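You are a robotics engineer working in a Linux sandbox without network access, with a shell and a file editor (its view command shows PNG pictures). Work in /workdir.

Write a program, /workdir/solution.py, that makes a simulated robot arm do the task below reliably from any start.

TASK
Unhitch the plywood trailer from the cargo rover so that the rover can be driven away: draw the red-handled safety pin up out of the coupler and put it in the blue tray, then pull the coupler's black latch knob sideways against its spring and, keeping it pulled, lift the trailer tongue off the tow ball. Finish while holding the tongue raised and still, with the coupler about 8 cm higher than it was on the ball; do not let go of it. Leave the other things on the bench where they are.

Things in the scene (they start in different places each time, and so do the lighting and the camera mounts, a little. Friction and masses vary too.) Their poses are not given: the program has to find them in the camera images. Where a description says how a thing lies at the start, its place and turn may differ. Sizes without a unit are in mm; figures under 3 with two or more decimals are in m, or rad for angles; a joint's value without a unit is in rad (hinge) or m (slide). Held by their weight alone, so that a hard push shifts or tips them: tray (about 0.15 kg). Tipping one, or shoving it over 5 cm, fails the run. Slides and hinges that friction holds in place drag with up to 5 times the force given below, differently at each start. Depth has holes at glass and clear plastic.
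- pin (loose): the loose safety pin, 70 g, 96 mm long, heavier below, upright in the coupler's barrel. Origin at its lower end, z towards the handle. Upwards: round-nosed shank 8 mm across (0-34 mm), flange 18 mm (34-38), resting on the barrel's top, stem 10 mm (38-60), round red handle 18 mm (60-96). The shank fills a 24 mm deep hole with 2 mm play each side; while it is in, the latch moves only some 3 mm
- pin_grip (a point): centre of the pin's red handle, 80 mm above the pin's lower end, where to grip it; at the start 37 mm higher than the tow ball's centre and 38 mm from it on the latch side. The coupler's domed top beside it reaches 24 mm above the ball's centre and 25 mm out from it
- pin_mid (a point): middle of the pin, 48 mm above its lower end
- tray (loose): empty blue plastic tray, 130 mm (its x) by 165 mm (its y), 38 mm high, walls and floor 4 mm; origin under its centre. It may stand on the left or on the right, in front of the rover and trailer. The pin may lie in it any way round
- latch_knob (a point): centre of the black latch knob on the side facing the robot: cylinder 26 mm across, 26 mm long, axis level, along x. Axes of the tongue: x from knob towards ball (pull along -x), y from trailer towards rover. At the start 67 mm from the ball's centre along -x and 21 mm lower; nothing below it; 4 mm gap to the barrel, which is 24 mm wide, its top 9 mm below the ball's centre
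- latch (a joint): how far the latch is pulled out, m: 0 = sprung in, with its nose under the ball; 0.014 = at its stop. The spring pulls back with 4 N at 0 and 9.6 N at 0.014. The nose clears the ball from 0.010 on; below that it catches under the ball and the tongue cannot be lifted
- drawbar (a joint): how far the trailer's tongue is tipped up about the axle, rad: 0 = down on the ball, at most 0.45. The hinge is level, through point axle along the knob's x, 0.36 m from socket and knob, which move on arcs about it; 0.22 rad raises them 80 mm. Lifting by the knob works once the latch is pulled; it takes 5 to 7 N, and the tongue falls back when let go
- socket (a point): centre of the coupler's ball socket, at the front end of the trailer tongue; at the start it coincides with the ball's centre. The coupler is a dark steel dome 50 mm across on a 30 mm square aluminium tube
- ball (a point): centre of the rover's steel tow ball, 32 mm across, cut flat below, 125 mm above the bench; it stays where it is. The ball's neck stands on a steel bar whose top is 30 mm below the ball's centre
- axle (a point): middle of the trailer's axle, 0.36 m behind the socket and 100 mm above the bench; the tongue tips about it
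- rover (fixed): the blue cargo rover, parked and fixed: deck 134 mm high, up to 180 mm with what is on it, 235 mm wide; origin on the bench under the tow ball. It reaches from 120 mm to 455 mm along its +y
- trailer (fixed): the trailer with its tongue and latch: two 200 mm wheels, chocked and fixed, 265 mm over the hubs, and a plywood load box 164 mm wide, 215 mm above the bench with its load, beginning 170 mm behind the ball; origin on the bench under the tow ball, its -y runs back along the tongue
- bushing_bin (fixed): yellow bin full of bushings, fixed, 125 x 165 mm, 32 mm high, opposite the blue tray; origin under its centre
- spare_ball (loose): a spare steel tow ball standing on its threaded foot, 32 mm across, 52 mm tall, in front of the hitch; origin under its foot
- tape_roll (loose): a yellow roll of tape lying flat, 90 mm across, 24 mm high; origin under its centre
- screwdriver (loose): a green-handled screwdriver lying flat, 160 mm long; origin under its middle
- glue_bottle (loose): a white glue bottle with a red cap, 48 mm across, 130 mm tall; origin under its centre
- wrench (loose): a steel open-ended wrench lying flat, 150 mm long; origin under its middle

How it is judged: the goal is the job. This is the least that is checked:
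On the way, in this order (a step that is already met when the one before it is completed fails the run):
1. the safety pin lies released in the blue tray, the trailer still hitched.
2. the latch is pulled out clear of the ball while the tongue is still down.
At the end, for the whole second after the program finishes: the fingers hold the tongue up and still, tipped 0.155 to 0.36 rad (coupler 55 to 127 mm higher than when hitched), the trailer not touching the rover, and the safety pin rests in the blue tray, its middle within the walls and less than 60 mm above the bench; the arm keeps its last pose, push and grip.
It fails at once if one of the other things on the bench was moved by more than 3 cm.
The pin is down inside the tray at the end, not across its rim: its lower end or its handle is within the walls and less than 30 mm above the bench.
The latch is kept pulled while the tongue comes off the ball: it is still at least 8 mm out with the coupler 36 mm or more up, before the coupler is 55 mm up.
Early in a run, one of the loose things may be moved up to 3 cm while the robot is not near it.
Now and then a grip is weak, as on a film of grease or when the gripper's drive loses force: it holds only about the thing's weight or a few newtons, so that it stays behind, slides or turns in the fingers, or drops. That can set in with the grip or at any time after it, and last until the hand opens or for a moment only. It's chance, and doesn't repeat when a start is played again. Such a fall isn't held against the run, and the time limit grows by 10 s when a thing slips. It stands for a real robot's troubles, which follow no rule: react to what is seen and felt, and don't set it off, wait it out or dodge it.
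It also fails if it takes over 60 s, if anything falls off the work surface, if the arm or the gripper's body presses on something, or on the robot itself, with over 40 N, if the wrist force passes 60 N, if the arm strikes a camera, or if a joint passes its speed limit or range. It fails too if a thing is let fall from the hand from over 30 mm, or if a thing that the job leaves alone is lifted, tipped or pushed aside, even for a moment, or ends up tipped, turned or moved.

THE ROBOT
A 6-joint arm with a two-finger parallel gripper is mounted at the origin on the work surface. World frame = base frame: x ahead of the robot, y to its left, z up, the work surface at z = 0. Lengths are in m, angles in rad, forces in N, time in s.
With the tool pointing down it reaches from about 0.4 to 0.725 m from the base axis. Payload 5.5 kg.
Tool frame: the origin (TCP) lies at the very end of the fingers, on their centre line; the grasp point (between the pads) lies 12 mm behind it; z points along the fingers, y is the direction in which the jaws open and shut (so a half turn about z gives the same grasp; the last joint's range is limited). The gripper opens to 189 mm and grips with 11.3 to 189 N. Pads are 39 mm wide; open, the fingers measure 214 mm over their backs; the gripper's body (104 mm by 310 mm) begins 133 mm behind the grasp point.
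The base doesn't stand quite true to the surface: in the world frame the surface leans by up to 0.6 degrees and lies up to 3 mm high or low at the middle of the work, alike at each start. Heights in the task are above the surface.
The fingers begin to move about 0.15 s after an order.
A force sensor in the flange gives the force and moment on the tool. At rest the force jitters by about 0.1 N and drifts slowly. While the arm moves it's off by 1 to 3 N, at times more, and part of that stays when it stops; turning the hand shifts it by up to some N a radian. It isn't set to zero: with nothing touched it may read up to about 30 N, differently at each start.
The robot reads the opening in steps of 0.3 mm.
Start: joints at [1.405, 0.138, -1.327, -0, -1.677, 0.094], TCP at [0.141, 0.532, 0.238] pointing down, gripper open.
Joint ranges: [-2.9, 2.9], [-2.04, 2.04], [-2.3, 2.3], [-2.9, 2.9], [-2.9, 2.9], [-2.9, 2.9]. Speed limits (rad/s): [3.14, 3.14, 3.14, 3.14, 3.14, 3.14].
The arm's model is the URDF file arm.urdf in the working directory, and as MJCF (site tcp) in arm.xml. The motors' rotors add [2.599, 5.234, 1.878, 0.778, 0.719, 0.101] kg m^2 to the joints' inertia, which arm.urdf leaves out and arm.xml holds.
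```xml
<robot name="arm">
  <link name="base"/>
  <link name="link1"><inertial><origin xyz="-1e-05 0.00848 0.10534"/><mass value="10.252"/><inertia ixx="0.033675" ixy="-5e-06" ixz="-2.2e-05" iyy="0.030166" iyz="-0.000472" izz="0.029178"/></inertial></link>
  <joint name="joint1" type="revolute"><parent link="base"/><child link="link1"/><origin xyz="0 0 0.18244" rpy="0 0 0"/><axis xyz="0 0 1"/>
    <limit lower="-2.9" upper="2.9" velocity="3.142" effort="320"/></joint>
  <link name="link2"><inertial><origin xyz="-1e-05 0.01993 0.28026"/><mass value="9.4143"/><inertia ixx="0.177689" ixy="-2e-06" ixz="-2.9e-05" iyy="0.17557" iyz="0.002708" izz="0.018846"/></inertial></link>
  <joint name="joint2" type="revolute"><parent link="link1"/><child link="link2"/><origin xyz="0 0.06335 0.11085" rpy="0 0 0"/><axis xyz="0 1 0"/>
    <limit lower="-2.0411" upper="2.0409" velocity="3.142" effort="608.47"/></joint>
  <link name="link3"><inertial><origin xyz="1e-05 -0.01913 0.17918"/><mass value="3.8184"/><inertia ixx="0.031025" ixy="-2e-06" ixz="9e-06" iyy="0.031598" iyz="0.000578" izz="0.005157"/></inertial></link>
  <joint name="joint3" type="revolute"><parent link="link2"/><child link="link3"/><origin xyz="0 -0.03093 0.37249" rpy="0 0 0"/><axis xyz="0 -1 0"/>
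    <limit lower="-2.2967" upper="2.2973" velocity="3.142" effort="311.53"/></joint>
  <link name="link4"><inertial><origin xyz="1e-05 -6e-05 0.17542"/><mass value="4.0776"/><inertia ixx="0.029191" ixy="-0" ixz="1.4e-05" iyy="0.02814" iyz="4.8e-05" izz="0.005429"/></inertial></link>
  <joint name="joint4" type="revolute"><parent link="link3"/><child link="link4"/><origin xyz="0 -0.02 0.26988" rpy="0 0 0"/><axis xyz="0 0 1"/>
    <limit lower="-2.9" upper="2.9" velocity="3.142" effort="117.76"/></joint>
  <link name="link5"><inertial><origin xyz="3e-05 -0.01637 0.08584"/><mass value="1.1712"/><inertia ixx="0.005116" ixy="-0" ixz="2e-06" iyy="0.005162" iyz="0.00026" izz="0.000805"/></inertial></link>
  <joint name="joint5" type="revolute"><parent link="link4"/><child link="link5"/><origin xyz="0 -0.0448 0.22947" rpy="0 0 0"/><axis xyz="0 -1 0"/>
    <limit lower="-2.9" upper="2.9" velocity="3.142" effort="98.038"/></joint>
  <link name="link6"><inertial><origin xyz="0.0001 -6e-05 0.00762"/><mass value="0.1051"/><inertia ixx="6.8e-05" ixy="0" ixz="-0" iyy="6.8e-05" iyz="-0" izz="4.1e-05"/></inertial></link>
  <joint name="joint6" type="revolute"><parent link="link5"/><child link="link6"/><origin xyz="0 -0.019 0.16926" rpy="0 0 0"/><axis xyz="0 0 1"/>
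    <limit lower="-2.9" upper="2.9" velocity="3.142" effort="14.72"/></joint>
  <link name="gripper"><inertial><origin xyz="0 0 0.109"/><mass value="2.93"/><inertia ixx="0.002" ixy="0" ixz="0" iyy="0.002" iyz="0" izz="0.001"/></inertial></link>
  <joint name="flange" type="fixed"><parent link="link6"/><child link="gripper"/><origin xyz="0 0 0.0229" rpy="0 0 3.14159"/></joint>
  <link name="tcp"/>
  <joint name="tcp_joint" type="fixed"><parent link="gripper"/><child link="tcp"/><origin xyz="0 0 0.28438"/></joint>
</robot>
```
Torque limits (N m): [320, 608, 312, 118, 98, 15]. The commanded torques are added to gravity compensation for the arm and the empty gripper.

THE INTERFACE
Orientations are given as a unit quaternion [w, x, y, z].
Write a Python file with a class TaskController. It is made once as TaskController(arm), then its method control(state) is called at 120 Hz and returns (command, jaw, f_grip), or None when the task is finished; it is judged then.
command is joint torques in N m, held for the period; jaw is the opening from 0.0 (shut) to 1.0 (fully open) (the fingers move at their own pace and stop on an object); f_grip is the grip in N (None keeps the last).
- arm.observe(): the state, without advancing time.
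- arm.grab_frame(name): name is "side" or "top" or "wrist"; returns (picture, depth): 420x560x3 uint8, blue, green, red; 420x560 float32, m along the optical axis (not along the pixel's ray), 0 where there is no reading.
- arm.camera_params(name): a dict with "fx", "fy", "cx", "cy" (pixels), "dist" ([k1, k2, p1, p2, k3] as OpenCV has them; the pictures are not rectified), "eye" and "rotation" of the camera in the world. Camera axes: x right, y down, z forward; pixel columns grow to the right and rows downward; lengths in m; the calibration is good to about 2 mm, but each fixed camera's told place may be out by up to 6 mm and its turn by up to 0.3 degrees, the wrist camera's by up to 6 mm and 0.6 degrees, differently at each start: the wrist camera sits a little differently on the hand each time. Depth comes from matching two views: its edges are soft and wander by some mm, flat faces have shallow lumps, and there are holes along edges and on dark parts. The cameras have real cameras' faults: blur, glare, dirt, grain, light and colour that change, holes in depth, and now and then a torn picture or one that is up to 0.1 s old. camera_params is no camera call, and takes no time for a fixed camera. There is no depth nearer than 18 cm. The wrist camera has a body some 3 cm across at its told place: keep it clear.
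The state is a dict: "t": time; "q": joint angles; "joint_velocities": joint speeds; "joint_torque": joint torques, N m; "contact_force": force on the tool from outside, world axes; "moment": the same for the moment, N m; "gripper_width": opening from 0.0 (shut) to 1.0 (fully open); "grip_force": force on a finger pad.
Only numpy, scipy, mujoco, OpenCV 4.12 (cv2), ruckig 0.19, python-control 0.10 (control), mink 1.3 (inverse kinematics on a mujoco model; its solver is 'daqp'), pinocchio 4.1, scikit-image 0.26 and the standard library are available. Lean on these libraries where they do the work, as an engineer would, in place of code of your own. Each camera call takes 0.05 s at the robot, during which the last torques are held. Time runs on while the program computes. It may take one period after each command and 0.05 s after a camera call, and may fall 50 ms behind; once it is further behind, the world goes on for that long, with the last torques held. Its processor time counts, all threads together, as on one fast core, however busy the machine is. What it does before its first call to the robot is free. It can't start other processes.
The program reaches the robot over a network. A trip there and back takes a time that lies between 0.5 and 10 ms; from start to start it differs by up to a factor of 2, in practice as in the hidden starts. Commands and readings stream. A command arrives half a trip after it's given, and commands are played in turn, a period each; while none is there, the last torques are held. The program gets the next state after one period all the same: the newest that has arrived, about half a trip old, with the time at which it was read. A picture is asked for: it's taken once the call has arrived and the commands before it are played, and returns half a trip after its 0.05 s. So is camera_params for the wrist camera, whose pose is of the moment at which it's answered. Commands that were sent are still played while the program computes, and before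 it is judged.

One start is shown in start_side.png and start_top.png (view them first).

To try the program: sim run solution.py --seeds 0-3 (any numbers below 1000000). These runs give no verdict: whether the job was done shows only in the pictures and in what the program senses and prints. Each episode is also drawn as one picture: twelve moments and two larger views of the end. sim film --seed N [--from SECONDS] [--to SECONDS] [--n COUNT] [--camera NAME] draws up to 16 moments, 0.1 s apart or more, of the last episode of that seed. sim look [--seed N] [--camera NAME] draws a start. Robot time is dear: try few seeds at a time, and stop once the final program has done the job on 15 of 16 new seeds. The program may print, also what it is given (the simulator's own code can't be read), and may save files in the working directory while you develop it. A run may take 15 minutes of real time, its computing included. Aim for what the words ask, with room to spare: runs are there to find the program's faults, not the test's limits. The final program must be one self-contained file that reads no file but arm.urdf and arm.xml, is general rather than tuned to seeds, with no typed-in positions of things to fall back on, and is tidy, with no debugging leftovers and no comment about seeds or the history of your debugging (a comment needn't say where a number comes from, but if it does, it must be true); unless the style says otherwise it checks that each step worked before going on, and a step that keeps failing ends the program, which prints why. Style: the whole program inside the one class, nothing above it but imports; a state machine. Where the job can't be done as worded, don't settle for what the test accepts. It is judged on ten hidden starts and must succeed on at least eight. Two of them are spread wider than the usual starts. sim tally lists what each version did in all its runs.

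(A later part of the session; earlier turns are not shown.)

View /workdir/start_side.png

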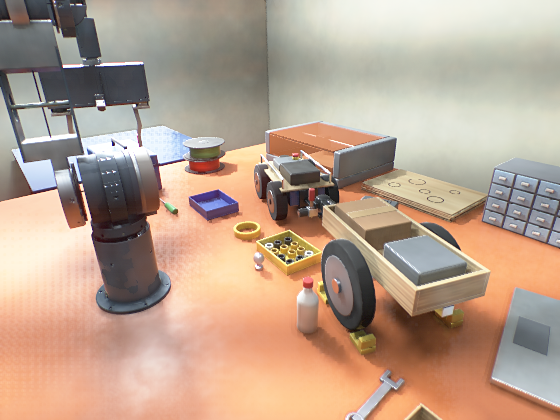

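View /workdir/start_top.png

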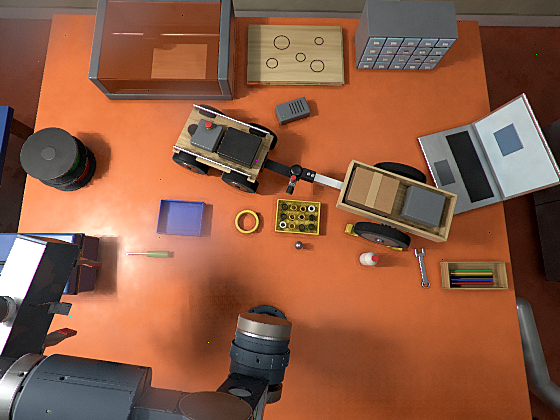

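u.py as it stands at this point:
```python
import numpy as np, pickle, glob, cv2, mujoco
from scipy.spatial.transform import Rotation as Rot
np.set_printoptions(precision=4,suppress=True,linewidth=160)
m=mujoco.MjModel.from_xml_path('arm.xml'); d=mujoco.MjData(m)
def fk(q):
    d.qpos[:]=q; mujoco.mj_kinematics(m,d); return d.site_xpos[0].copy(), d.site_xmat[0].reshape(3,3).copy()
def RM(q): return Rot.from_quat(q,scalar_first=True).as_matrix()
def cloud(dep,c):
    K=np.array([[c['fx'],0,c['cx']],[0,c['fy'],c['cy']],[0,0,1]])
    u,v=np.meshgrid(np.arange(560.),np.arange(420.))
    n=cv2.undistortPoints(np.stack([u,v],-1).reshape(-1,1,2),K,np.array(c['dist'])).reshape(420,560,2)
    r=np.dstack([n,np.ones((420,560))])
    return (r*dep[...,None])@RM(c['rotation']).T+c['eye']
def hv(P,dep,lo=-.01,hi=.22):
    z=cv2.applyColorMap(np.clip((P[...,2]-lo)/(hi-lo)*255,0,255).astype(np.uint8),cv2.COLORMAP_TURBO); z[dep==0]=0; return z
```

```bash
cd /workdir; cat > solution.py <<'E'
from collections import Counter
from itertools import product

import cv2
import mink
import mujoco
import numpy as np
from ruckig import ControlInterface, InputParameter, OutputParameter, Result, Ruckig
from scipy.optimize import least_squares
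from scipy.spatial.transform import Rotation


class TaskController:
    """Unhitches the trailer: safety pin into the tray, latch pulled, tongue lifted and held.

    A state machine. Each state is a generator that yields once per control period, checks its
    own result and returns the name of the next state. Hand poses are those of the grasp point.
    The tongue frame has its origin in the socket, x from knob to ball and y towards the rover.
    Units are m, rad, N and s.
    """

    class Setback(Exception):
        """A step went wrong in a way that is put right by backing off and looking again."""

    DT = 1 / 120
    MAX_VISITS = 6
    UP = np.array([0.0, 0.0, 1.0])

    # Joint servo. The friction figures are fitted to logged free motion of this arm.
    KP, KD, KI = 400.0, 34.0, 1600.0
    DRY_FRICTION = np.array([11.1, 18.0, 18.0, 6.4, 3.75, 0.65])
    LOAD_FRICTION = np.array([0.0, 0.11, 0.12, 0.06, 0.04, 0.0])
    VISCOUS_FRICTION = np.array([6.6, 11.7, 9.6, 3.3, 2.0, 0.47])
    JOINT_MARGIN = 0.05
    BUMP_FORCE = 25.0

    # Hand, in its own frame.
    TIP = 0.012
    FULL_OPENING = 0.189
    PAD_EDGE, PAD_ROOT = 0.0185, -0.0355
    FINGER_THICKNESS = 0.014
    BODY_HALF, BODY_FACE = (0.052, 0.155), -0.133

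    # Trailer, in the tongue frame.
    BALL_HEIGHT = 0.125
    AXLE = np.array([0.0, -0.36, -0.025])
    PIN_GRIP = np.array([-0.038, 0.0, 0.037])
    KNOB_GRIP = np.array([-0.071, 0.0, -0.026])
    KNOB_WIDTH = 0.026
    LATCH_TRAVEL = 0.014
    LIFT_ANGLE = 0.22

    # Pin and tray.
    PIN_LENGTH, HANDLE_WIDTH, HANDLE_TO_TIP = 0.096, 0.018, 0.078
    TRAY_INSIDE = np.array([0.061, 0.0785])

    PIN_FORCE, KNOB_FORCE, TOUCH_FORCE, PULL_FORCE = 40.0, 80.0, 15.0, 16.0

    # Height map of the bench.
    CELL = 0.005
    MAP_ORIGIN, MAP_SHAPE = np.array([0.1, -0.8]), (180, 320)
    TRAVEL_HEIGHT = 0.27

    def __init__(self, arm):
        cv2.setNumThreads(1)
        self.arm = arm
        self.model = mujoco.MjModel.from_xml_path("arm.xml")
        self.model.opt.disableflags |= mujoco.mjtDisableBit.mjDSBL_CONSTRAINT
        self.model.site_pos[0, 2] -= self.TIP
        self.model.site_sameframe[0] = 0
        self.data = mujoco.MjData(self.model)
        self.ik_config = mink.Configuration(self.model)
        self.ik_task = mink.FrameTask("tcp", "site", position_cost=1.0, orientation_cost=0.5)
        self.states = {
            "SURVEY": self.survey,
            "FIND_COUPLER": self.find_coupler,
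            "GRIP_PIN": self.grip_pin,
            "DRAW_PIN": self.draw_pin,
            "CARRY_PIN": self.carry_pin,
            "LAY_PIN": self.lay_pin,
            "FIND_PIN": self.find_pin,
            "PICK_UP_PIN": self.pick_up_pin,
            "GRIP_KNOB": self.grip_knob,
            "PULL_LATCH": self.pull_latch,
            "LIFT_TONGUE": self.lift_tongue,
            "HOLD_TONGUE": self.hold_tongue,
            "LOWER_TONGUE": self.lower_tongue,
            "BACK_OFF": self.back_off,
        }
        self.machine = self.run_states()

        self.state = arm.observe()
        self.q_ref = self.q_next = np.array(self.state["q"])
        self.v_ref = np.zeros(6)
        self.integral = np.zeros(6)
        self.pos, self.rot = self.forward(self.q_ref)
        self.opening, self.grip = self.FULL_OPENING, self.TOUCH_FORCE
        self.force_smooth = np.array(self.state["contact_force"])
        self.force_zero = self.force_smooth.copy()

        self.rays = {}
        self.camera_shift = np.zeros(3)      # wrist camera's correction, hand frame
        self.heights = None
        self.hitched = self.tongue = None    # (socket, axes) when down on the ball, and now
        self.tray = None                     # (centre of the floor, axes)
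        self.loose_pin = None                # (centre of the handle, direction to the tip)
        self.pin_tip = None                  # tip of the held pin, hand frame
        self.pin_stowed = False
        self.angle = 0.0                     # commanded tip of the tongue from self.tongue
        self.give = np.zeros(3)              # how far the hand has yielded at the knob

    # ------------------------------------------------------------------ control loop

    def control(self, state):
        self.state = state
        self.force_smooth += 0.35 * (state["contact_force"] - self.force_smooth)
        try:
            next(self.machine)
        except StopIteration:
            return None
        return self.servo(), self.opening / self.FULL_OPENING, self.grip

    def run_states(self):
        name, visits, trouble = "SURVEY", Counter(), "none"
        while name != "DONE":
            visits[name] += 1
            if visits[name] > self.MAX_VISITS:
                print(f"Giving up: {name} keeps being needed. Last trouble: {trouble}.")
                return
            print(f"{self.state['t']:5.1f} s  {name}")
            try:
                name = yield from self.states[name]()
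            except self.Setback as setback:
                trouble, name = setback.args
                print(f"         {trouble}")
        print(f"{self.state['t']:5.1f} s  Done: pin in the tray, tongue held up.")

    def servo(self):
        """Computed-torque control with friction feed-forward, from q_ref on to q_next."""
        q, speed = self.state["q"], self.state["joint_velocities"]
        v = (self.q_next - self.q_ref) / self.DT
        accel = np.clip((v - self.v_ref) / self.DT, -8.0, 8.0)
        error = self.q_ref - q
        self.q_ref, self.v_ref = self.q_next, v
        self.integral += self.KI * self.DT * (error - np.clip(error, -2e-4, 2e-4))
        self.integral = np.clip(self.integral, -15.0, 15.0)
        gravity = self.inverse_dynamics(q, 0.0, 0.0)
        accel += self.KP * error + self.KD * (v - speed) + self.integral
        dry = self.DRY_FRICTION + self.LOAD_FRICTION * np.abs(gravity)
        friction = 0.9 * dry * np.tanh((v + 5.0 * error) / 0.008) + self.VISCOUS_FRICTION * v
        return self.inverse_dynamics(q, speed, accel) - gravity + friction

    def inverse_dynamics(self, q, speed, accel):
        self.data.qpos[:], self.data.qvel[:], self.data.qacc[:] = q, speed, accel
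        mujoco.mj_inverse(self.model, self.data)
        return self.data.qfrc_inverse.copy()

    @property
    def force(self):
        return self.force_smooth - self.force_zero

    @property
    def width(self):
        return self.state["gripper_width"] * self.FULL_OPENING

    # ------------------------------------------------------------------ states: the pin

    def survey(self):
        """Calibrate the wrist camera; find hitch and tray roughly in the top camera."""
        yield from self.settle(0.05)
        if not self.calibrate_wrist_camera():
            raise self.Setback("the wrist camera does not show the finger pads", "SURVEY")
        yield
        points, colours = self.look("top")
        on_bench = points[:, 2] < 0.25
        points, colours = points[on_bench], colours[on_bench]
        self.heights = self.height_map(points)
        self.hitched = self.tongue = yield from self.match_hitch()
        self.tray = yield from self.match_tray(points, colours)
        if self.hitched is None or self.tray is None:
            raise self.Setback("the top camera does not show both hitch and tray", "SURVEY")
        return "FIND_COUPLER"

    def find_coupler(self):
        """Measure the coupler from close by, and see whether the pin is in it."""
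        socket, axes = self.hitched
        self.opening = 0.07
        yield from self.travel(socket + axes @ [-0.07, 0.0, 0.135], axes @ self.hand())
        yield from self.settle()
        points, _ = self.look_from_wrist()
        local = (points - socket) @ axes
        dome = local[(np.hypot(local[:, 0], local[:, 1]) < 0.018), 2]
        rise = np.median(dome) - 0.022 if self.pin_stowed and len(dome) else 0.0
        tongue = yield from self.fit_tongue(points, self.tipped(self.hitched, rise / 0.36))
        if tongue is None:
            raise self.Setback("the coupler is not clear in the picture", "FIND_COUPLER")
        self.tongue = socket, axes = tongue
        if self.pin_stowed:
            return "GRIP_KNOB"
        self.hitched = tongue
        from_top = (points - socket) @ axes - self.PIN_GRIP - 0.016 * self.UP
        on_handle = (np.abs(from_top) < [0.014, 0.014, 0.008]).all(axis=1)
        return "GRIP_PIN" if on_handle.sum() > 30 else "FIND_PIN"

    def grip_pin(self):
        """Take the handle with the hand slanted, so that the pin can be laid down later."""
        socket, axes = self.hitched
        handle = socket + axes @ self.PIN_GRIP
        slants = (axes @ self.hand(tilt=tilt) for tilt in np.arange(0.55, -0.01, -0.05))
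        rot = next((rot for rot in slants if self.reachable(handle, rot)), None)
        if rot is None:
            raise self.Setback("the pin is out of reach", "BACK_OFF")
        self.opening = 0.05
        yield from self.move(handle + 0.045 * self.UP, rot)
        yield from self.move(handle, rot, speed=0.1)
        yield from self.close_on(self.HANDLE_WIDTH, self.PIN_FORCE)
        self.pin_tip = rot.T @ axes @ [0.0, 0.0, -0.08]
        return "DRAW_PIN"

    def draw_pin(self):
        """Draw the pin straight up and bring it out from between the vehicles."""
        _, axes = self.hitched
        yield from self.settle(0.05)
        snagged = yield from self.move(self.pos + 0.06 * axes[:, 2], self.rot, speed=0.08,
                                       until=lambda: np.linalg.norm(self.force) > 15.0)
        if snagged:
            yield from self.set_pin_back()
            raise self.Setback("the pin snagged in the barrel", "BACK_OFF")
        if self.pin_lost():
            raise self.Setback("the pin stayed behind", "BACK_OFF")
        yield from self.move_with_pin(self.pos - 0.13 * axes[:, 0], axes @ self.hand(tilt=0.1))
        return "CARRY_PIN"

    def set_pin_back(self):
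        socket, axes = self.hitched
        yield from self.move(socket + axes @ self.PIN_GRIP, self.rot, speed=0.04,
                             until=lambda: self.force[2] > 5.0)

    def carry_pin(self):
        """Carry the pin low to above the tray, and measure the tray where it stands now."""
        centre, _ = self.tray
        way = np.linspace(self.pos, centre, 60)
        height = max(self.height_at(way, reach=0.07).max() + 0.11, 0.15)
        if height > self.pos[2] + 0.002:
            yield from self.move_with_pin(np.r_[self.pos[:2], height], self.rot)
        yield from self.move_with_pin(np.r_[centre[:2], height], self.hand())
        yield from self.settle()
        tray = yield from self.match_tray(*self.look_from_wrist(), near=centre)
        if tray is None:
            raise self.Setback("the tray is not clear in the picture", "CARRY_PIN")
        self.tray = tray
        return "LAY_PIN"

    def lay_pin(self):
        """Lower the pin, as flat as there is room for, until it touches the floor; let go."""
        pose = yield from self.plan_release()
        if pose is None:
            raise self.Setback("no room for the hand at the tray", "CARRY_PIN")
        pos, rot = pose
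        clear = self.tray[0][2] + 0.105
        yield from self.move_with_pin(np.r_[pos[:2], self.pos[2]], rot)
        yield from self.move_with_pin(np.r_[pos[:2], clear], rot)
        yield from self.settle(0.1)
        yield from self.move(pos - 0.002 * self.UP, rot, speed=0.04, accel=0.2,
                             until=lambda: self.force[2] > 3.5 or self.pin_lost())
        yield from self.release(0.04)
        return "FIND_PIN"

    def find_pin(self):
        """Look for the loose pin, nearest places first, and see if it lies well in the tray."""
        self.pin_tip, self.opening = None, 0.04
        socket, axes = self.hitched
        places = [self.tray[0], socket - 0.2 * axes[:, 0], socket]
        places.sort(key=lambda place: np.linalg.norm((place - self.pos)[:2]))
        places += [0.42 * self.turn("z", bearing)[:, 0] for bearing in (-0.8, 0.8)]
        for place in places:
            yield from self.travel(np.r_[place[:2] - [0.03, 0.0], self.TRAVEL_HEIGHT], self.hand())
            self.loose_pin = yield from self.watch_pin()
            if self.loose_pin is not None:
                break
        else:
            raise self.Setback("the pin is nowhere to be seen", "FIND_COUPLER")
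        handle, direction = self.loose_pin
        centre, axes = self.tray
        ends = (np.array([handle, handle + 0.07 * direction]) - centre) @ axes
        inside = (np.abs(ends[:, :2]) < self.TRAY_INSIDE).all()
        self.pin_stowed = inside and ends[:, 2].min() < 0.018
        if self.pin_stowed:
            return "FIND_COUPLER"
        in_barrel = np.linalg.norm(handle - socket - self.hitched[1] @ self.PIN_GRIP) < 0.015
        return "FIND_COUPLER" if in_barrel else "PICK_UP_PIN"

    def pick_up_pin(self):
        """Pick the pin up from where it fell."""
        pose = yield from self.plan_pick_up()
        if pose is None:
            raise self.Setback("the fallen pin lies where the hand cannot get at it", "FIND_PIN")
        pos, rot = pose
        handle, direction = self.loose_pin
        self.opening = 0.038
        yield from self.travel(np.r_[pos[:2], self.TRAVEL_HEIGHT], rot)
        yield from self.move(pos + 0.035 * self.UP, rot)
        yield from self.settle(0.1)
        yield from self.move(pos, rot, speed=0.04, accel=0.2, until=lambda: self.force[2] > 5.0)
        yield from self.close_on(self.HANDLE_WIDTH, self.PIN_FORCE)
        self.pin_tip = rot.T @ (handle + self.HANDLE_TO_TIP * direction - self.pos) * [1, 0, 1]
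        yield from self.move_with_pin(self.pos + 0.04 * self.UP, rot, speed=0.1)
        return "CARRY_PIN"

    # ------------------------------------------------------------------ states: the tongue

    def grip_knob(self):
        """Close on the knob gently, yielding sideways, and only then grip hard."""
        self.angle, self.give = 0.0, np.zeros(3)
        pos, rot = self.knob_pose()
        self.opening = 0.055
        yield from self.move(pos - 0.04 * rot[:, 2], rot)
        yield from self.move(pos, rot, speed=0.1)
        yield from self.settle(0.1)
        for _ in self.close_on(self.KNOB_WIDTH, self.KNOB_FORCE):
            self.follow_knob(pull=0.0)
            yield
        return "PULL_LATCH"

    def pull_latch(self):
        """Pull until the stop is felt, and check that it came after the latch's full travel."""
        start, felt = self.knob_travel(), 0
        for _ in range(round(3.0 / self.DT)):
            at_stop = self.follow_knob(self.PULL_FORCE)[0] > self.PULL_FORCE - 2.5
            felt = felt + 1 if at_stop else 0
            travel = self.knob_travel() - start
            if felt > 15 or travel > self.LATCH_TRAVEL + 0.007 or self.knob_lost():
                break
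            yield
        if felt <= 15:
            raise self.Setback("the knob slipped while being pulled", "BACK_OFF")
        if travel < self.LATCH_TRAVEL - 0.003:
            raise self.Setback(f"the latch stopped after {travel * 1e3:.0f} mm", "BACK_OFF")
        return "LIFT_TONGUE"

    def lift_tongue(self):
        """Swing the knob up about the axle, keeping the latch against its stop."""
        raised = (self.tongue[0][2] - self.hitched[0][2]) / 0.36
        start, goal = self.knob_travel(), self.LIFT_ANGLE - raised
        for share in self.profile(goal, 0.16, 0.5, lambda: self.knob_trouble(start)):
            self.angle = share * goal
            self.follow_knob(self.PULL_FORCE)
            yield
        if self.angle < goal - 1e-4:
            raise self.Setback("the knob slipped or caught while lifting", "LOWER_TONGUE")
        return "HOLD_TONGUE"

    def hold_tongue(self):
        """Come to rest, and see and feel that the tongue is really up in the fingers."""
        start = self.knob_travel()
        yield from self.wait(0.3)
        points, _ = self.look_from_wrist(remember=False)
        tongue = yield from self.fit_tongue(points, self.tipped(self.tongue, self.angle), False)
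        yield from self.wait(0.1)
        if self.knob_trouble(start):
            raise self.Setback("the knob slipped while being held", "LOWER_TONGUE")
        if tongue is None:
            raise self.Setback("the tongue is not seen where it should be", "LOWER_TONGUE")
        rise = tongue[0][2] - self.hitched[0][2]
        print(f"         the coupler is {rise * 1e3:.0f} mm up")
        if abs(rise - 0.36 * self.LIFT_ANGLE) > 0.01:
            raise self.Setback("the knob has slid in the fingers", "LOWER_TONGUE")
        return "DONE"

    def lower_tongue(self):
        """After a slip, set the tongue down if it is still in the fingers."""
        def landed():
            return self.knob_lost() or self.force[2] > 4.0

        start = self.angle
        for share in self.profile(start, 0.14, 0.5, landed):
            self.angle = (1.0 - share) * start
            self.follow_knob(pull=None)
            yield
        return "BACK_OFF"

    def back_off(self):
        """Let go and rise, so as to look again."""
        yield from self.release(min(self.width + 0.03, 0.06))
        yield from self.move(self.pos + 0.04 * self.UP, self.rot, speed=0.15, guard=False)
        return "FIND_COUPLER"

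    # ------------------------------------------------------------------ holding things

    def close_on(self, size, force):
        self.grip = self.TOUCH_FORCE
        while self.opening > size - 0.012:
            self.opening -= 0.06 * self.DT
            yield
        self.opening = 0.0
        yield from self.wait(0.25)
        for self.grip in np.linspace(self.TOUCH_FORCE, force, 24):
            yield
        yield from self.wait(0.2)
        if abs(self.width - size) > 0.005:
            raise self.Setback(f"the fingers closed to {self.width * 1e3:.0f} mm, "
                               f"not {size * 1e3:.0f}", "BACK_OFF")

    def release(self, opening):
        self.pin_tip, self.opening, self.grip = None, opening, self.TOUCH_FORCE
        yield from self.wait(0.5)

    def pin_lost(self):
        return self.width < 0.005

    def move_with_pin(self, pos, rot, speed=0.3):
        yield from self.move(pos, rot, speed, until=self.pin_lost)
        if self.pin_lost():
            raise self.Setback("the pin slipped out of the fingers", "FIND_PIN")

    def knob_lost(self):
        return self.width < self.KNOB_WIDTH - 0.005

    def knob_travel(self):
        return -self.forward(self.state["q"])[0] @ self.tongue[1][:, 0]

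    def knob_trouble(self, start):
        """Whether the knob is gone, has crept in the fingers, no longer pulls, or has caught."""
        force = self.force @ self.tongue[1]
        return (self.knob_lost() or self.knob_travel() - start > 0.005
                or force[0] < 7.0 or force[2] < -22.0)

    def knob_pose(self):
        socket, axes = self.tipped(self.tongue, self.angle)
        return socket + axes @ (self.KNOB_GRIP + self.give), axes @ self.hand()

    def follow_knob(self, pull):
        """One period of admittance at the knob; returns the force in the tongue's axes."""
        force = self.force @ self.tipped(self.tongue, self.angle)[1]
        excess = force - [force[0] if pull is None else pull, 0.0, -2.0]
        slack = np.array([1.0 if pull else 3.0, 3.0, 9.0])
        excess -= np.clip(excess, -slack, slack)
        self.give += np.clip(0.0018 * excess, -0.02, 0.02) * self.DT
        self.command(*self.knob_pose())
        return force

    def tipped(self, tongue, angle):
        socket, axes = tongue
        turned = axes @ self.turn("x", angle)
        return socket + (axes - turned) @ self.AXLE, turned

    # ------------------------------------------------------------------ motion

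    @staticmethod
    def turn(order, angles):
        return Rotation.from_euler(order, angles).as_matrix()

    def hand(self, yaw=0.0, tilt=0.0):
        """Fingers down, camera towards yaw; a positive tilt swings the fingertips that way."""
        return self.turn("ZYX", [yaw, -tilt, np.pi])

    def forward(self, q):
        self.data.qpos[:] = q
        mujoco.mj_kinematics(self.model, self.data)
        return self.data.site_xpos[0].copy(), self.data.site_xmat[0].reshape(3, 3).copy()

    def inverse(self, pos, rot, steps=20):
        self.ik_config.update(self.q_ref)
        self.ik_task.set_target(mink.SE3.from_rotation_and_translation(mink.SO3.from_matrix(rot), pos))
        for _ in range(steps):
            step = mink.solve_ik(self.ik_config, [self.ik_task], 1.0, "daqp", damping=1e-5, limits=[])
            self.ik_config.integrate_inplace(step / max(1.0, np.abs(step).max() / 0.4), 1.0)
        return self.ik_config.q.copy()

    def in_range(self, q, margin):
        return (np.abs(q) < self.model.jnt_range[:, 1] - margin).all()

    def reachable(self, pos, rot):
        q = self.inverse(pos, rot)
        return self.in_range(q, self.JOINT_MARGIN) and np.linalg.norm(self.forward(q)[0] - pos) < 1e-3

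    def command(self, pos, rot):
        q = self.inverse(pos, rot, steps=2)
        if not self.in_range(q, 0.015) or np.abs(q - self.q_ref).max() > 2.6 * self.DT:
            raise self.Setback("the move is beyond the arm's range", "BACK_OFF")
        self.q_next, self.pos, self.rot = q, pos, rot

    def profile(self, length, speed, accel, until=None):
        """Jerk-limited progress from 0 to 1 over a length; brakes short once until() is true."""
        length = max(abs(length), 1e-5)
        generator, given, result = Ruckig(1, self.DT), InputParameter(1), OutputParameter(1)
        given.current_position, given.target_position = [0.0], [length]
        given.max_velocity, given.max_acceleration, given.max_jerk = [speed], [accel], [8 * accel]
        status, braking = Result.Working, False
        while status == Result.Working:
            if not braking and until is not None and until():
                braking, given.control_interface = True, ControlInterface.Velocity
                given.max_acceleration, given.max_jerk = [max(accel, 2.5)], [100.0]
            status = generator.update(given, result)
            result.pass_to_input(given)
            yield result.new_position[0] / length
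        return braking

    def follow(self, step, length, speed, accel, until=None, guard=True):
        """Call step with the progress of a move each period; True if until() cut it short."""
        cause = set()

        def stop():
            if guard and np.linalg.norm(self.force) > self.BUMP_FORCE:
                cause.add("bump")
            if until is not None and until():
                cause.add("until")
            return bool(cause)

        for share in self.profile(length, speed, accel, stop):
            step(share)
            yield
        if cause == {"bump"}:
            raise self.Setback("the hand bumped into something", "BACK_OFF")
        return bool(cause)

    def move(self, pos, rot, speed=0.3, accel=0.9, until=None, guard=True):
        """Straight move of the grasp point."""
        pos0, rot0 = self.pos, self.rot
        spin = Rotation.from_matrix(rot @ rot0.T).as_rotvec()
        length = max(np.linalg.norm(pos - pos0), 0.25 * np.linalg.norm(spin))

        def step(share):
            self.command(pos0 + share * (pos - pos0),
                         Rotation.from_rotvec(share * spin).as_matrix() @ rot0)

        return (yield from self.follow(step, length, speed, accel, until, guard))

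    def travel(self, pos, rot):
        """Rise above everything on the bench, then move there in joint space."""
        if self.pos[2] < self.TRAVEL_HEIGHT - 0.025:
            yield from self.move(np.r_[self.pos[:2], self.TRAVEL_HEIGHT - 0.02], self.rot)
        if not self.reachable(pos, rot):
            raise self.Setback("the place is out of reach", "BACK_OFF")
        q0, q1 = self.q_ref, self.inverse(pos, rot)

        def step(share):
            self.q_next = q0 + share * (q1 - q0)
            self.pos, self.rot = self.forward(self.q_next)

        yield from self.follow(step, np.abs(q1 - q0).max(), 1.3, 2.8)

    def wait(self, seconds):
        for _ in range(round(seconds / self.DT)):
            yield

    def settle(self, seconds=0.2):
        """Stand still, then zero the force sensor."""
        yield from self.wait(seconds)
        self.force_zero = self.force_smooth.copy()

    # ------------------------------------------------------------------ planning

    def hand_fits(self, pos, rot, opening, floor):
        """Whether fingers and body stay off everything that stands above the floor level."""
        inner = opening / 2 + 0.002
        fingers = np.array(list(product(np.linspace(-0.02, 0.02, 7),
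                                        np.outer([-1, 1], [inner, inner + self.FINGER_THICKNESS - 0.003]).ravel(),
                                        (self.TIP, -0.005, -0.025, -0.05, -0.09)))) @ rot.T + pos
        half_x, half_y = self.BODY_HALF
        body = np.array(list(product(np.linspace(-half_x, half_x, 5), np.linspace(-half_y, half_y, 13),
                                     (self.BODY_FACE, self.BODY_FACE - 0.05))) + [(0.1, -0.01, -0.21)])
        body = body @ rot.T + pos
        under = self.height_at(fingers, reach=0.0)
        return (((under < floor + 0.006) | (under < fingers[:, 2] - 0.002)).all()
                and (self.height_at(body, reach=0.02) < body[:, 2] - 0.008).all())

    def plan_release(self):
        """Hand pose that sets the pin flattest and most central on the tray's floor."""
        centre, axes = self.tray
        options = []
        for yaw, tilt in product(np.radians(np.arange(-120, 121, 15)), np.arange(-0.6, 0.61, 0.15)):
            rot = self.hand(yaw, tilt)
            tip = rot @ self.pin_tip
            slope = np.arctan2(-tip[2], np.hypot(*tip[:2]))
            if slope < -0.1:
                continue
            heading = np.r_[tip[:2], 0.0] / max(np.hypot(*tip[:2]), 1e-6)
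            room = (self.TRAY_INSIDE - np.abs(heading @ axes)[:2] * self.PIN_LENGTH / 2).min()
            pos = centre + 0.044 * heading - tip
            corner = self.TIP * np.cos(tilt) + 0.02 * abs(np.sin(tilt))
            pos[2] = centre[2] + max(0.003 - tip[2], corner + 0.002)
            cost = max(slope, 0.5) + 0.1 * abs(yaw) + 0.1 * abs(tilt) - 8.0 * room
            options.append((cost, pos, rot))
        return (yield from self.first_feasible(options, 0.04, centre[2]))

    def plan_pick_up(self):
        """Hand pose with the jaws across the fallen pin's handle."""
        handle, direction = self.loose_pin
        floor = max(handle[2] - self.HANDLE_WIDTH / 2, self.tray[0][2] - 0.004)
        bearing = np.arctan2(direction[1], direction[0])
        options = []
        for flip, skew, tilt, along, lift in product((0.0, np.pi), (0.0, -0.3, 0.3),
                                                     (0.0, -0.25, 0.25, -0.5, 0.5),
                                                     (0.008, 0.022, -0.006, -0.02), (0.002, 0.005)):
            yaw = (bearing + flip + skew + np.pi) % (2 * np.pi) - np.pi
            if abs(yaw) > 2.2:
                continue
            rot = self.hand(yaw, tilt)
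            corner = 0.02 * abs(np.sin(tilt))
            fingertip = handle + along * direction + (corner + lift - self.HANDLE_WIDTH / 2) * self.UP
            cost = 2 * abs(skew) + 2 * abs(tilt) + 15 * abs(along - 0.008) + 60 * lift + 0.05 * abs(yaw)
            options.append((cost, fingertip - self.TIP * rot[:, 2], rot))
        return (yield from self.first_feasible(options, 0.038, floor))

    def first_feasible(self, options, opening, floor):
        for index, (_, pos, rot) in enumerate(sorted(options, key=lambda option: option[0])):
            if self.hand_fits(pos, rot, opening, floor):
                if self.reachable(pos, rot):
                    return pos, rot
                yield
            elif index % 5 == 0:
                yield
        return None

    # ------------------------------------------------------------------ seeing

    def look(self, name):
        """World points and their colours, without the smeared points along depth edges."""
        picture, depth = self.arm.grab_frame(name)
        camera = self.arm.camera_params(name)
        if name not in self.rays:
            matrix = np.array([[camera["fx"], 0, camera["cx"]], [0, camera["fy"], camera["cy"]], [0, 0, 1]])
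            pixels = np.indices(depth.shape, dtype=float)[::-1].reshape(2, -1).T
            flat = cv2.undistortPoints(pixels[:, None].copy(), matrix, np.array(camera["dist"]))[:, 0]
            self.rays[name] = np.c_[flat, np.ones(len(flat))]
        valid = depth > 0
        eye = np.array(camera["eye"])
        if name == "wrist":
            kernel = np.ones((3, 3), np.uint8)
            step = cv2.dilate(depth, kernel) - cv2.erode(np.where(valid, depth, np.float32(9)), kernel)
            valid &= step < 0.018
            eye += self.forward(self.state["q"])[1] @ self.camera_shift
        valid = np.flatnonzero(valid)
        axes = Rotation.from_quat(camera["rotation"], scalar_first=True).as_matrix()
        points = (self.rays[name][valid] * depth.ravel()[valid, None]) @ axes.T + eye
        return points, picture.reshape(-1, 3)[valid].astype(np.float32)

    def look_from_wrist(self, remember=True):
        """The wrist camera's points without the hand and what it carries; updates the map."""
        points, colours = self.look("wrist")
        pos, rot = self.forward(self.state["q"])
        x, y, z = ((points - pos) @ rot).T
        own = (np.abs(x) < 0.026) & (np.abs(y) < self.width / 2 + 0.03) & (z < self.TIP + 0.008)
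        if self.pin_tip is not None:
            own |= (np.abs(y) < 0.018) & (x * x + z * z < 0.1 ** 2)
        points, colours = points[~own], colours[~own]
        if remember:
            seen = self.height_map(points)
            self.heights = np.where(seen > -1, seen, self.heights)
        return points, colours

    def calibrate_wrist_camera(self):
        """Find the camera's mounting error from where the open pads appear."""
        self.camera_shift = np.zeros(3)
        points, _ = self.look("wrist")
        pos, rot = self.forward(self.state["q"])
        local = (points - pos) @ rot
        local = local[(np.abs(local[:, 0]) < 0.035) & (local[:, 2] < 0.005)]
        errors = []
        for side in (-1, 1):
            finger = local[np.abs(side * local[:, 1] - self.width / 2) < 0.015]
            pad = finger[finger[:, 2] > self.PAD_ROOT + 0.01]
            if len(pad) < 150:
                return False
            face = np.median(pad[np.abs(pad[:, 0]) < 0.01, 1])
            on_face = finger[np.abs(finger[:, 1] - face) < 0.001]
            errors.append([np.percentile(pad[:, 0], 97) - self.PAD_EDGE,
                           face - side * self.width / 2,
                           np.percentile(on_face[:, 2], 3) - self.PAD_ROOT])
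        self.camera_shift = -np.mean(errors, axis=0)
        return np.linalg.norm(self.camera_shift) < 0.013

    def cells(self, points):
        index = np.floor((points[:, :2] - self.MAP_ORIGIN) / self.CELL).astype(int)
        return tuple(np.clip(index, 0, np.array(self.MAP_SHAPE) - 1).T)

    def height_map(self, points):
        """Highest point in each cell; -1 where there is none."""
        heights = np.full(self.MAP_SHAPE, -1.0, np.float32)
        np.maximum.at(heights.ravel(), np.ravel_multi_index(self.cells(points), self.MAP_SHAPE),
                      points[:, 2].astype(np.float32))
        return heights

    def height_at(self, points, reach):
        size = 2 * round(reach / self.CELL) + 1
        return cv2.dilate(self.heights, np.ones((size, size), np.uint8))[self.cells(points)]

    def match(self, terms, radius, yaws, allowed):
        """Best (score, xy, yaw) of a pattern: terms of (weight, map layer, region of x and y)."""
        half = round(radius / self.CELL)
        grid = np.mgrid[-half:half + 1, -half:half + 1] * self.CELL
        rows, columns = np.nonzero(allowed)
        corner = np.maximum([rows.min() - half, columns.min() - half], 0)
        window = np.s_[corner[0]:rows.max() + half + 1, corner[1]:columns.max() + half + 1]
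        best = (-np.inf, None, None)
        for yaw in yaws:
            x, y = np.tensordot(self.turn("z", -yaw)[:2, :2], grid, 1)
            score = 0.0
            for weight, layer, region in terms:
                kernel = region(x, y).astype(np.float32)
                score = score + weight * cv2.filter2D(layer[window].astype(np.float32), -1, kernel / kernel.sum(),
                                                      borderType=cv2.BORDER_CONSTANT)
            score[~allowed[window]] = -np.inf
            peak = np.unravel_index(score.argmax(), score.shape)
            if score[peak] > best[0]:
                best = score[peak], self.MAP_ORIGIN + (corner + peak + 0.5) * self.CELL, yaw
            yield
        return best

    def cells_within(self, centre, radius):
        xy = np.moveaxis(np.indices(self.MAP_SHAPE), 0, -1) * self.CELL + self.MAP_ORIGIN
        return np.linalg.norm(xy - centre[:2], axis=-1) < radius

    def match_hitch(self):
        """Rough (socket, axes) from the outline of trailer, tongue and rover, or None."""
        def part(weight, x_range, y_range, z_range):
            return (weight, (self.heights > z_range[0]) & (self.heights < z_range[1]),
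                    lambda x, y: (x >= x_range[0]) & (x <= x_range[1]) & (y >= y_range[0]) & (y <= y_range[1]))

        terms = [part(1.0, (-0.08, 0.08), (-0.36, -0.175), (0.16, 0.235)),     # load box
                 part(1.0, (-0.015, 0.015), (-0.16, 0.02), (0.12, 0.16)),      # tongue
                 part(0.7, (-0.08, -0.025), (-0.16, -0.03), (-0.02, 0.07)),    # gap beside it
                 part(0.5, (-0.075, -0.03), (-0.012, 0.012), (0.1, 0.19)),     # latch
                 part(0.5, (-0.02, 0.02), (0.035, 0.1), (0.08, 0.115)),        # tow bar
                 part(0.5, (-0.07, 0.07), (0.16, 0.3), (0.12, 0.19))]          # rover
        score, xy, yaw = yield from self.match(terms, 0.375, np.radians(np.arange(-48, 49, 4)),
                                               self.cells_within(np.zeros(2), 0.85))
        return (np.r_[xy, self.BALL_HEIGHT], self.turn("z", yaw)) if score > 2.4 else None

    def match_tray(self, points, colours, near=None):
        """(centre of the floor, axes) of a low blue rectangle with a rim, or None."""
        blue, _, red = colours.T
        is_blue = (blue - red > 0.1 * (blue + red)) & (points[:, 2] < 0.055)
        blues, heights = self.height_map(points[is_blue]) > -1, self.height_map(points)
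        yield

        def band(low, high):
            def region(x, y):
                out = np.maximum(np.abs(x) - self.TRAY_INSIDE[0], np.abs(y) - self.TRAY_INSIDE[1])
                return (out > low) & (out < high)
            return region

        terms = [(1.0, blues, band(-1.0, 0.002)), (-1.0, blues, band(0.008, 0.025)),
                 (1.0, (heights > 0.016) & (heights < 0.055), band(-0.002, 0.006)),
                 (-1.0, heights > 0.016, band(-1.0, -0.01))]
        allowed = self.cells_within(np.zeros(2), 0.75) if near is None else self.cells_within(near, 0.07)
        score, xy, yaw = yield from self.match(terms, 0.14, np.radians(np.arange(-90, 90, 4)), allowed)
        axes = self.turn("z", yaw)
        on_floor = (np.abs((points[:, :2] - xy) @ axes[:2, :2]) < self.TRAY_INSIDE - 0.015).all(axis=1)
        if score < 0.7 or not on_floor.any():
            return None
        return np.r_[xy, np.median(points[on_floor, 2])], axes

    @staticmethod
    def tongue_distances(local):
        """Signed distances to knob, tube, load box, sleeve, barrel and dome, in the tongue frame."""
        def outside(*excess):
            excess = np.array(excess)
            return np.linalg.norm(np.maximum(excess, 0), axis=0) + np.minimum(excess.max(axis=0), 0)

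        def box(centre, half):
            return outside(*(np.abs(local - centre) - half).T)

        x, y, z = local.T
        return np.array([outside(np.abs(x + 0.067) - 0.013, np.hypot(y, z + 0.021) - 0.013),
                         box((0, -0.12, 0), (0.015, 0.06, 0.015)),
                         box((0, -0.27, 0.045), (0.082, 0.1, 0.045)),
                         box((0, -0.044, 0), (0.018, 0.024, 0.018)),
                         box((-0.035, 0, -0.021), (0.015, 0.012, 0.012)),
                         outside(np.hypot(x, y) - 0.014, np.abs(z - 0.008) - 0.005) - 0.011])

    def fit_tongue(self, points, guess, need_knob=True):
        """(socket, axes) that fits the tongue's shape to the points, or None if it fits badly."""
        socket, axes = guess
        local = (points - socket) @ axes
        local = local[((local > [-0.105, -0.195, -0.05]) & (local < [0.06, 0.045, 0.055])).all(axis=1)]
        local = local[::max(1, len(local) // 2500)]

        def placed(pose, cloud):
            return (cloud - pose[:3]) @ self.turn("ZX", pose[3:])

        def misfit(pose, cloud):
            return self.tongue_distances(placed(pose, cloud)).min(axis=0)

        pose = np.zeros(5)
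        for gate, scale in ((0.025, 0.005), (0.006, 0.001)):
            yield
            cloud = local[np.abs(misfit(pose, local)) < gate]
            if len(cloud) < 300:
                return None
            pose = least_squares(misfit, pose, args=(cloud,), loss="cauchy", f_scale=scale,
                                 x_scale=[1, 1, 1, 8, 8], ftol=1e-4, max_nfev=20).x
        yield
        knob, tube, load_box = (np.abs(self.tongue_distances(placed(pose, local))[:3]) < 0.002).sum(axis=1)
        if tube < 100 or load_box < 50 or (need_knob and knob < 8):
            return None
        return socket + axes @ pose[:3], axes @ self.turn("ZX", pose[3:])

    def watch_pin(self):
        """The pin once two pictures agree that it lies still, or None if it is not in view."""
        before = None
        for _ in range(8):
            yield from self.settle(0.15)
            points, colours = self.look_from_wrist()
            yield
            pin = self.detect_pin(points, colours)
            if pin is None:
                return None
            if before is not None and np.linalg.norm(pin[0] - before[0]) < 0.003:
                break
            before = pin
        handle, direction = pin
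        yield
        tray = yield from self.match_tray(points, colours, near=self.tray[0])
        if tray is not None and np.linalg.norm((self.tray[0] - self.pos)[:2]) < 0.1:
            self.tray = tray
        offsets = points - handle
        along = np.clip(offsets @ direction, -0.016, self.HANDLE_TO_TIP)
        on_pin = np.linalg.norm(offsets - np.outer(along, direction), axis=1) < 0.013
        rest = self.height_map(points[~on_pin])
        self.heights[self.cells(points[on_pin])] = rest[self.cells(points[on_pin])]
        return pin

    def detect_pin(self, points, colours):
        """(centre of the handle, direction to the tip) of the pin, or None."""
        blue, green, red = colours.T
        bench = self.hitched[0][2] - self.BALL_HEIGHT
        raised = points[:, 2] > bench + 0.007
        is_red = raised & (red - green > 0.3 * red) & (green - blue < 0.15 * (red - green)) & (red > blue + 25)
        count, labels = cv2.connectedComponents((self.height_map(points[is_red]) > -1).astype(np.uint8))
        reds, groups = points[is_red], labels[self.cells(points[is_red])]
        directions = np.array([self.turn("ZY", angles)[:, 0] for angles in product(
            np.radians(np.arange(0, 360, 8)), np.radians([-20, -10, 0, 10, 20, 32, 45, 60, 80]))])
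        best = (0.0, None)
        for group in range(1, count):
            blob = reds[groups == group]
            if len(blob) < 50 or np.ptp(blob, axis=0).max() > 0.05:
                continue
            handle = blob.mean(axis=0) - 0.007 * self.UP
            offsets = points[raised & ~is_red] - handle
            offsets = offsets[(np.abs(offsets) < 0.085).all(axis=1)]
            offsets = offsets[::max(1, len(offsets) // 1500)]
            along = offsets @ directions.T
            off_axis = np.sqrt(np.maximum((offsets ** 2).sum(axis=1)[:, None] - along ** 2, 0))
            stretch = (along > 0.02) & (along < self.HANDLE_TO_TIP)
            support = (stretch & (off_axis < 0.008)).sum(axis=0)
            spread = (directions @ np.cov(blob.T) * directions).sum(axis=1)
            score = support * spread
            if score.max() > best[0]:
                best = score.max(), (handle, directions[score.argmax()])
        return best[1]
E
cat > off.py <<'E'
from u import *
import solution,time
class Fake:
    def __init__(s,st): s.st=st; s.f={}
    def observe(s): return s.st
    def grab_frame(s,n): return s.f[n][0]
    def camera_params(s,n): return s.f[n][1]
def run(g):
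    try:
        while 1: next(g)
    except StopIteration as e: return e.value
def show(t):
    return None if t is None else (np.round(t[0]*1e3,1),np.round(Rot.from_matrix(t[1]).as_euler('ZXY',degrees=True),2))
def spy(T):
    o=T.match
    def mm(*a):
        r=yield from o(*a); print('  score',round(float(r[0]),2),end=''); return r
    T.match=mm
if __name__=='__main__':
  for fn in sorted(glob.glob('data/s*')):
    D=pickle.load(open(fn,'rb'));A=Fake(D['st']);A.f=D;T=solution.TaskController(A);spy(T)
    t=time.time();print(run(T.survey()),T.camera_shift*1e3,show(T.hitched),show(T.tray),time.time()-t)
  for fn in sorted(glob.glob('data/p*')):
    log,fr=pickle.load(open(fn,'rb'));A=Fake(fr[0][4]);T=solution.TaskController(A);spy(T)
    for f in fr[:2]:A.f[f[0]]=(f[1:3],f[3])
    print(run(T.survey()),T.camera_shift*1e3,show(T.hitched),show(T.tray))
    for k in (2,3,4,6,7):
        f=fr[k];A.f['wrist']=(f[1:3],f[3]);T.state=f[4];t=time.time();P,C=T.look_from_wrist();t1=time.time()
        print(k,show(run(T.fit_tongue(P,T.hitched))),round(t1-t,3),round(time.time()-t1,3),show(run(T.match_tray(P,C,T.tray[0]))),T.detect_pin(P,C))
E
OMP_NUM_THREADS=1 python off.py
```

```text
  score 3.67  score 1.6FIND_COUPLER [ 2.5156 -2.0076  0.8854] (array([622.5,  -2.5, 125. ]), array([-8.,  0.,  0.])) (array([427.5, -92.5,   3.3]), array([-2.,  0.,  0.])) 1.169377088546753
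  score 3.6  score 1.73FIND_COUPLER [ 3.1166 -1.7559 -1.1479] (array([577.5, -97.5, 125. ]), array([-4.,  0.,  0.])) (array([ 392.5, -192.5,    5.3]), array([-6.,  0.,  0.])) 1.209726095199585
  score 3.6  score 1.52FIND_COUPLER [-1.1921 -0.4603  2.3666] (array([ 587.5, -107.5,  125. ]), array([-28.,   0.,   0.])) (array([427.5, 317.5,   5.4]), array([6., 0., 0.])) 1.3070323467254639
  score 3.67  score 1.66FIND_COUPLER [-5.4949 -2.1427 -2.5262] (array([622.5, 177.5, 125. ]), array([4., 0., 0.])) (array([ 422.5, -307.5,   -0.3]), array([2., 0., 0.])) 1.2188808917999268
  score 3.48  score 1.52FIND_COUPLER [-1.6956 -3.2493  0.9502] (array([672.5,  22.5, 125. ]), array([8., 0., 0.])) (array([ 442.5, -292.5,   -2.7]), array([2., 0., 0.])) 1.2791597843170166
  score 3.29  score 1.76FIND_COUPLER [ 3.2123 -3.0749 -1.8104] (array([597.5,  72.5, 125. ]), array([-8.,  0.,  0.])) (array([382.5, 247.5,   4.6]), array([2., 0., 0.])) 1.176738977432251
  score 3.67  score 1.6FIND_COUPLER [ 2.3255 -1.91    0.8719] (array([622.5,  -2.5, 125. ]), array([-8.,  0.,  0.])) (array([427.5, -92.5,   3.3]), array([-2.,  0.,  0.]))
  score 1.662 (array([614. ,  -4.4, 124.9]), array([-6.88,  0.02,  0.  ])) 0.024 0.028 (array([ 422.5, -107.5,    2.1]), array([-2.,  0.,  0.])) (array([0.5804, 0.0005, 0.1676]), array([ 0.8398,  0.118 , -0.5299]))
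  score 1.663 (array([613.9,  -4.4, 124.9]), array([-6.82,  0.03,  0.  ])) 0.015 0.028 (array([ 422.5, -107.5,    2.1]), array([-2.,  0.,  0.])) (array([0.5805, 0.0007, 0.1684]), array([ 0.8398,  0.118 , -0.5299]))
  score 0.684 (array([615.8,  -5.1, 124.3]), array([-6.93, -0.1 ,  0.  ])) 0.015 0.029 None (array([0.5778, 0.0003, 0.1659]), array([ 0.7747, -0.3449, -0.5299]))
  score 0.866 (array([613.9,  -4.9, 124.9]), array([-6.76,  0.03,  0.  ])) 0.014 0.034 (array([ 422.5, -107.5,    1.6]), array([-2.,  0.,  0.])) (array([0.5804, 0.0001, 0.1682]), array([ 0.8398,  0.118 , -0.5299]))
  score 1.737 (array([615.7,  -5.3, 124.9]), array([-7.03, -0.21, -0.  ])) 0.015 0.036 (array([ 422.5, -112.5,    2.5]), array([-2.,  0.,  0.])) (array([0.5884, 0.1306, 0.0856]), array([-0.9374,  0.0655,  0.342 ]))
  score 3.29  score 1.76FIND_COUPLER [ 3.3654 -3.0078 -2.0947] (array([597.5,  72.5, 125. ]), array([-8.,  0.,  0.])) (array([382.5, 247.5,   4.6]), array([2., 0., 0.]))
  score 1.052 (array([608.6,  68.7, 125.7]), array([-10.6 ,  -1.07,  -0.  ])) 0.014 0.043 (array([382.5, 267.5,   5.1]), array([2., 0., 0.])) (array([0.5753, 0.076 , 0.1705]), array([ 0.848 ,  0.    , -0.5299]))
  score 1.073 (array([608.3,  68.8, 125.8]), array([-10.41,  -1.02,   0.  ])) 0.015 0.04 (array([382.5, 267.5,   5.1]), array([2., 0., 0.])) (array([0.5753, 0.0761, 0.1709]), array([ 0.848 ,  0.    , -0.5299]))
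  score 0.014 (array([610.6,  68.4, 125. ]), array([-11.17,  -0.95,  -0.  ])) 0.014 0.027 None (array([0.5712, 0.0771, 0.1676]), array([-0.4891,  0.104 , -0.866 ]))
  score 0.56 (array([608.7,  69.2, 125.6]), array([-10.54,  -1.01,  -0.  ])) 0.014 0.041 None (array([0.6724, 0.1913, 0.0891]), array([-0.9254, -0.3368,  0.1736]))
  score 1.777 (array([610.1,  68.7, 124.4]), array([-10.59,  -0.28,   0.  ])) 0.014 0.051 (array([377.5, 267.5,   3.7]), array([2., 0., 0.])) (array([0.5701, 0.0746, 0.1687]), array([-0.1699, -0.0361, -0.9848]))
```

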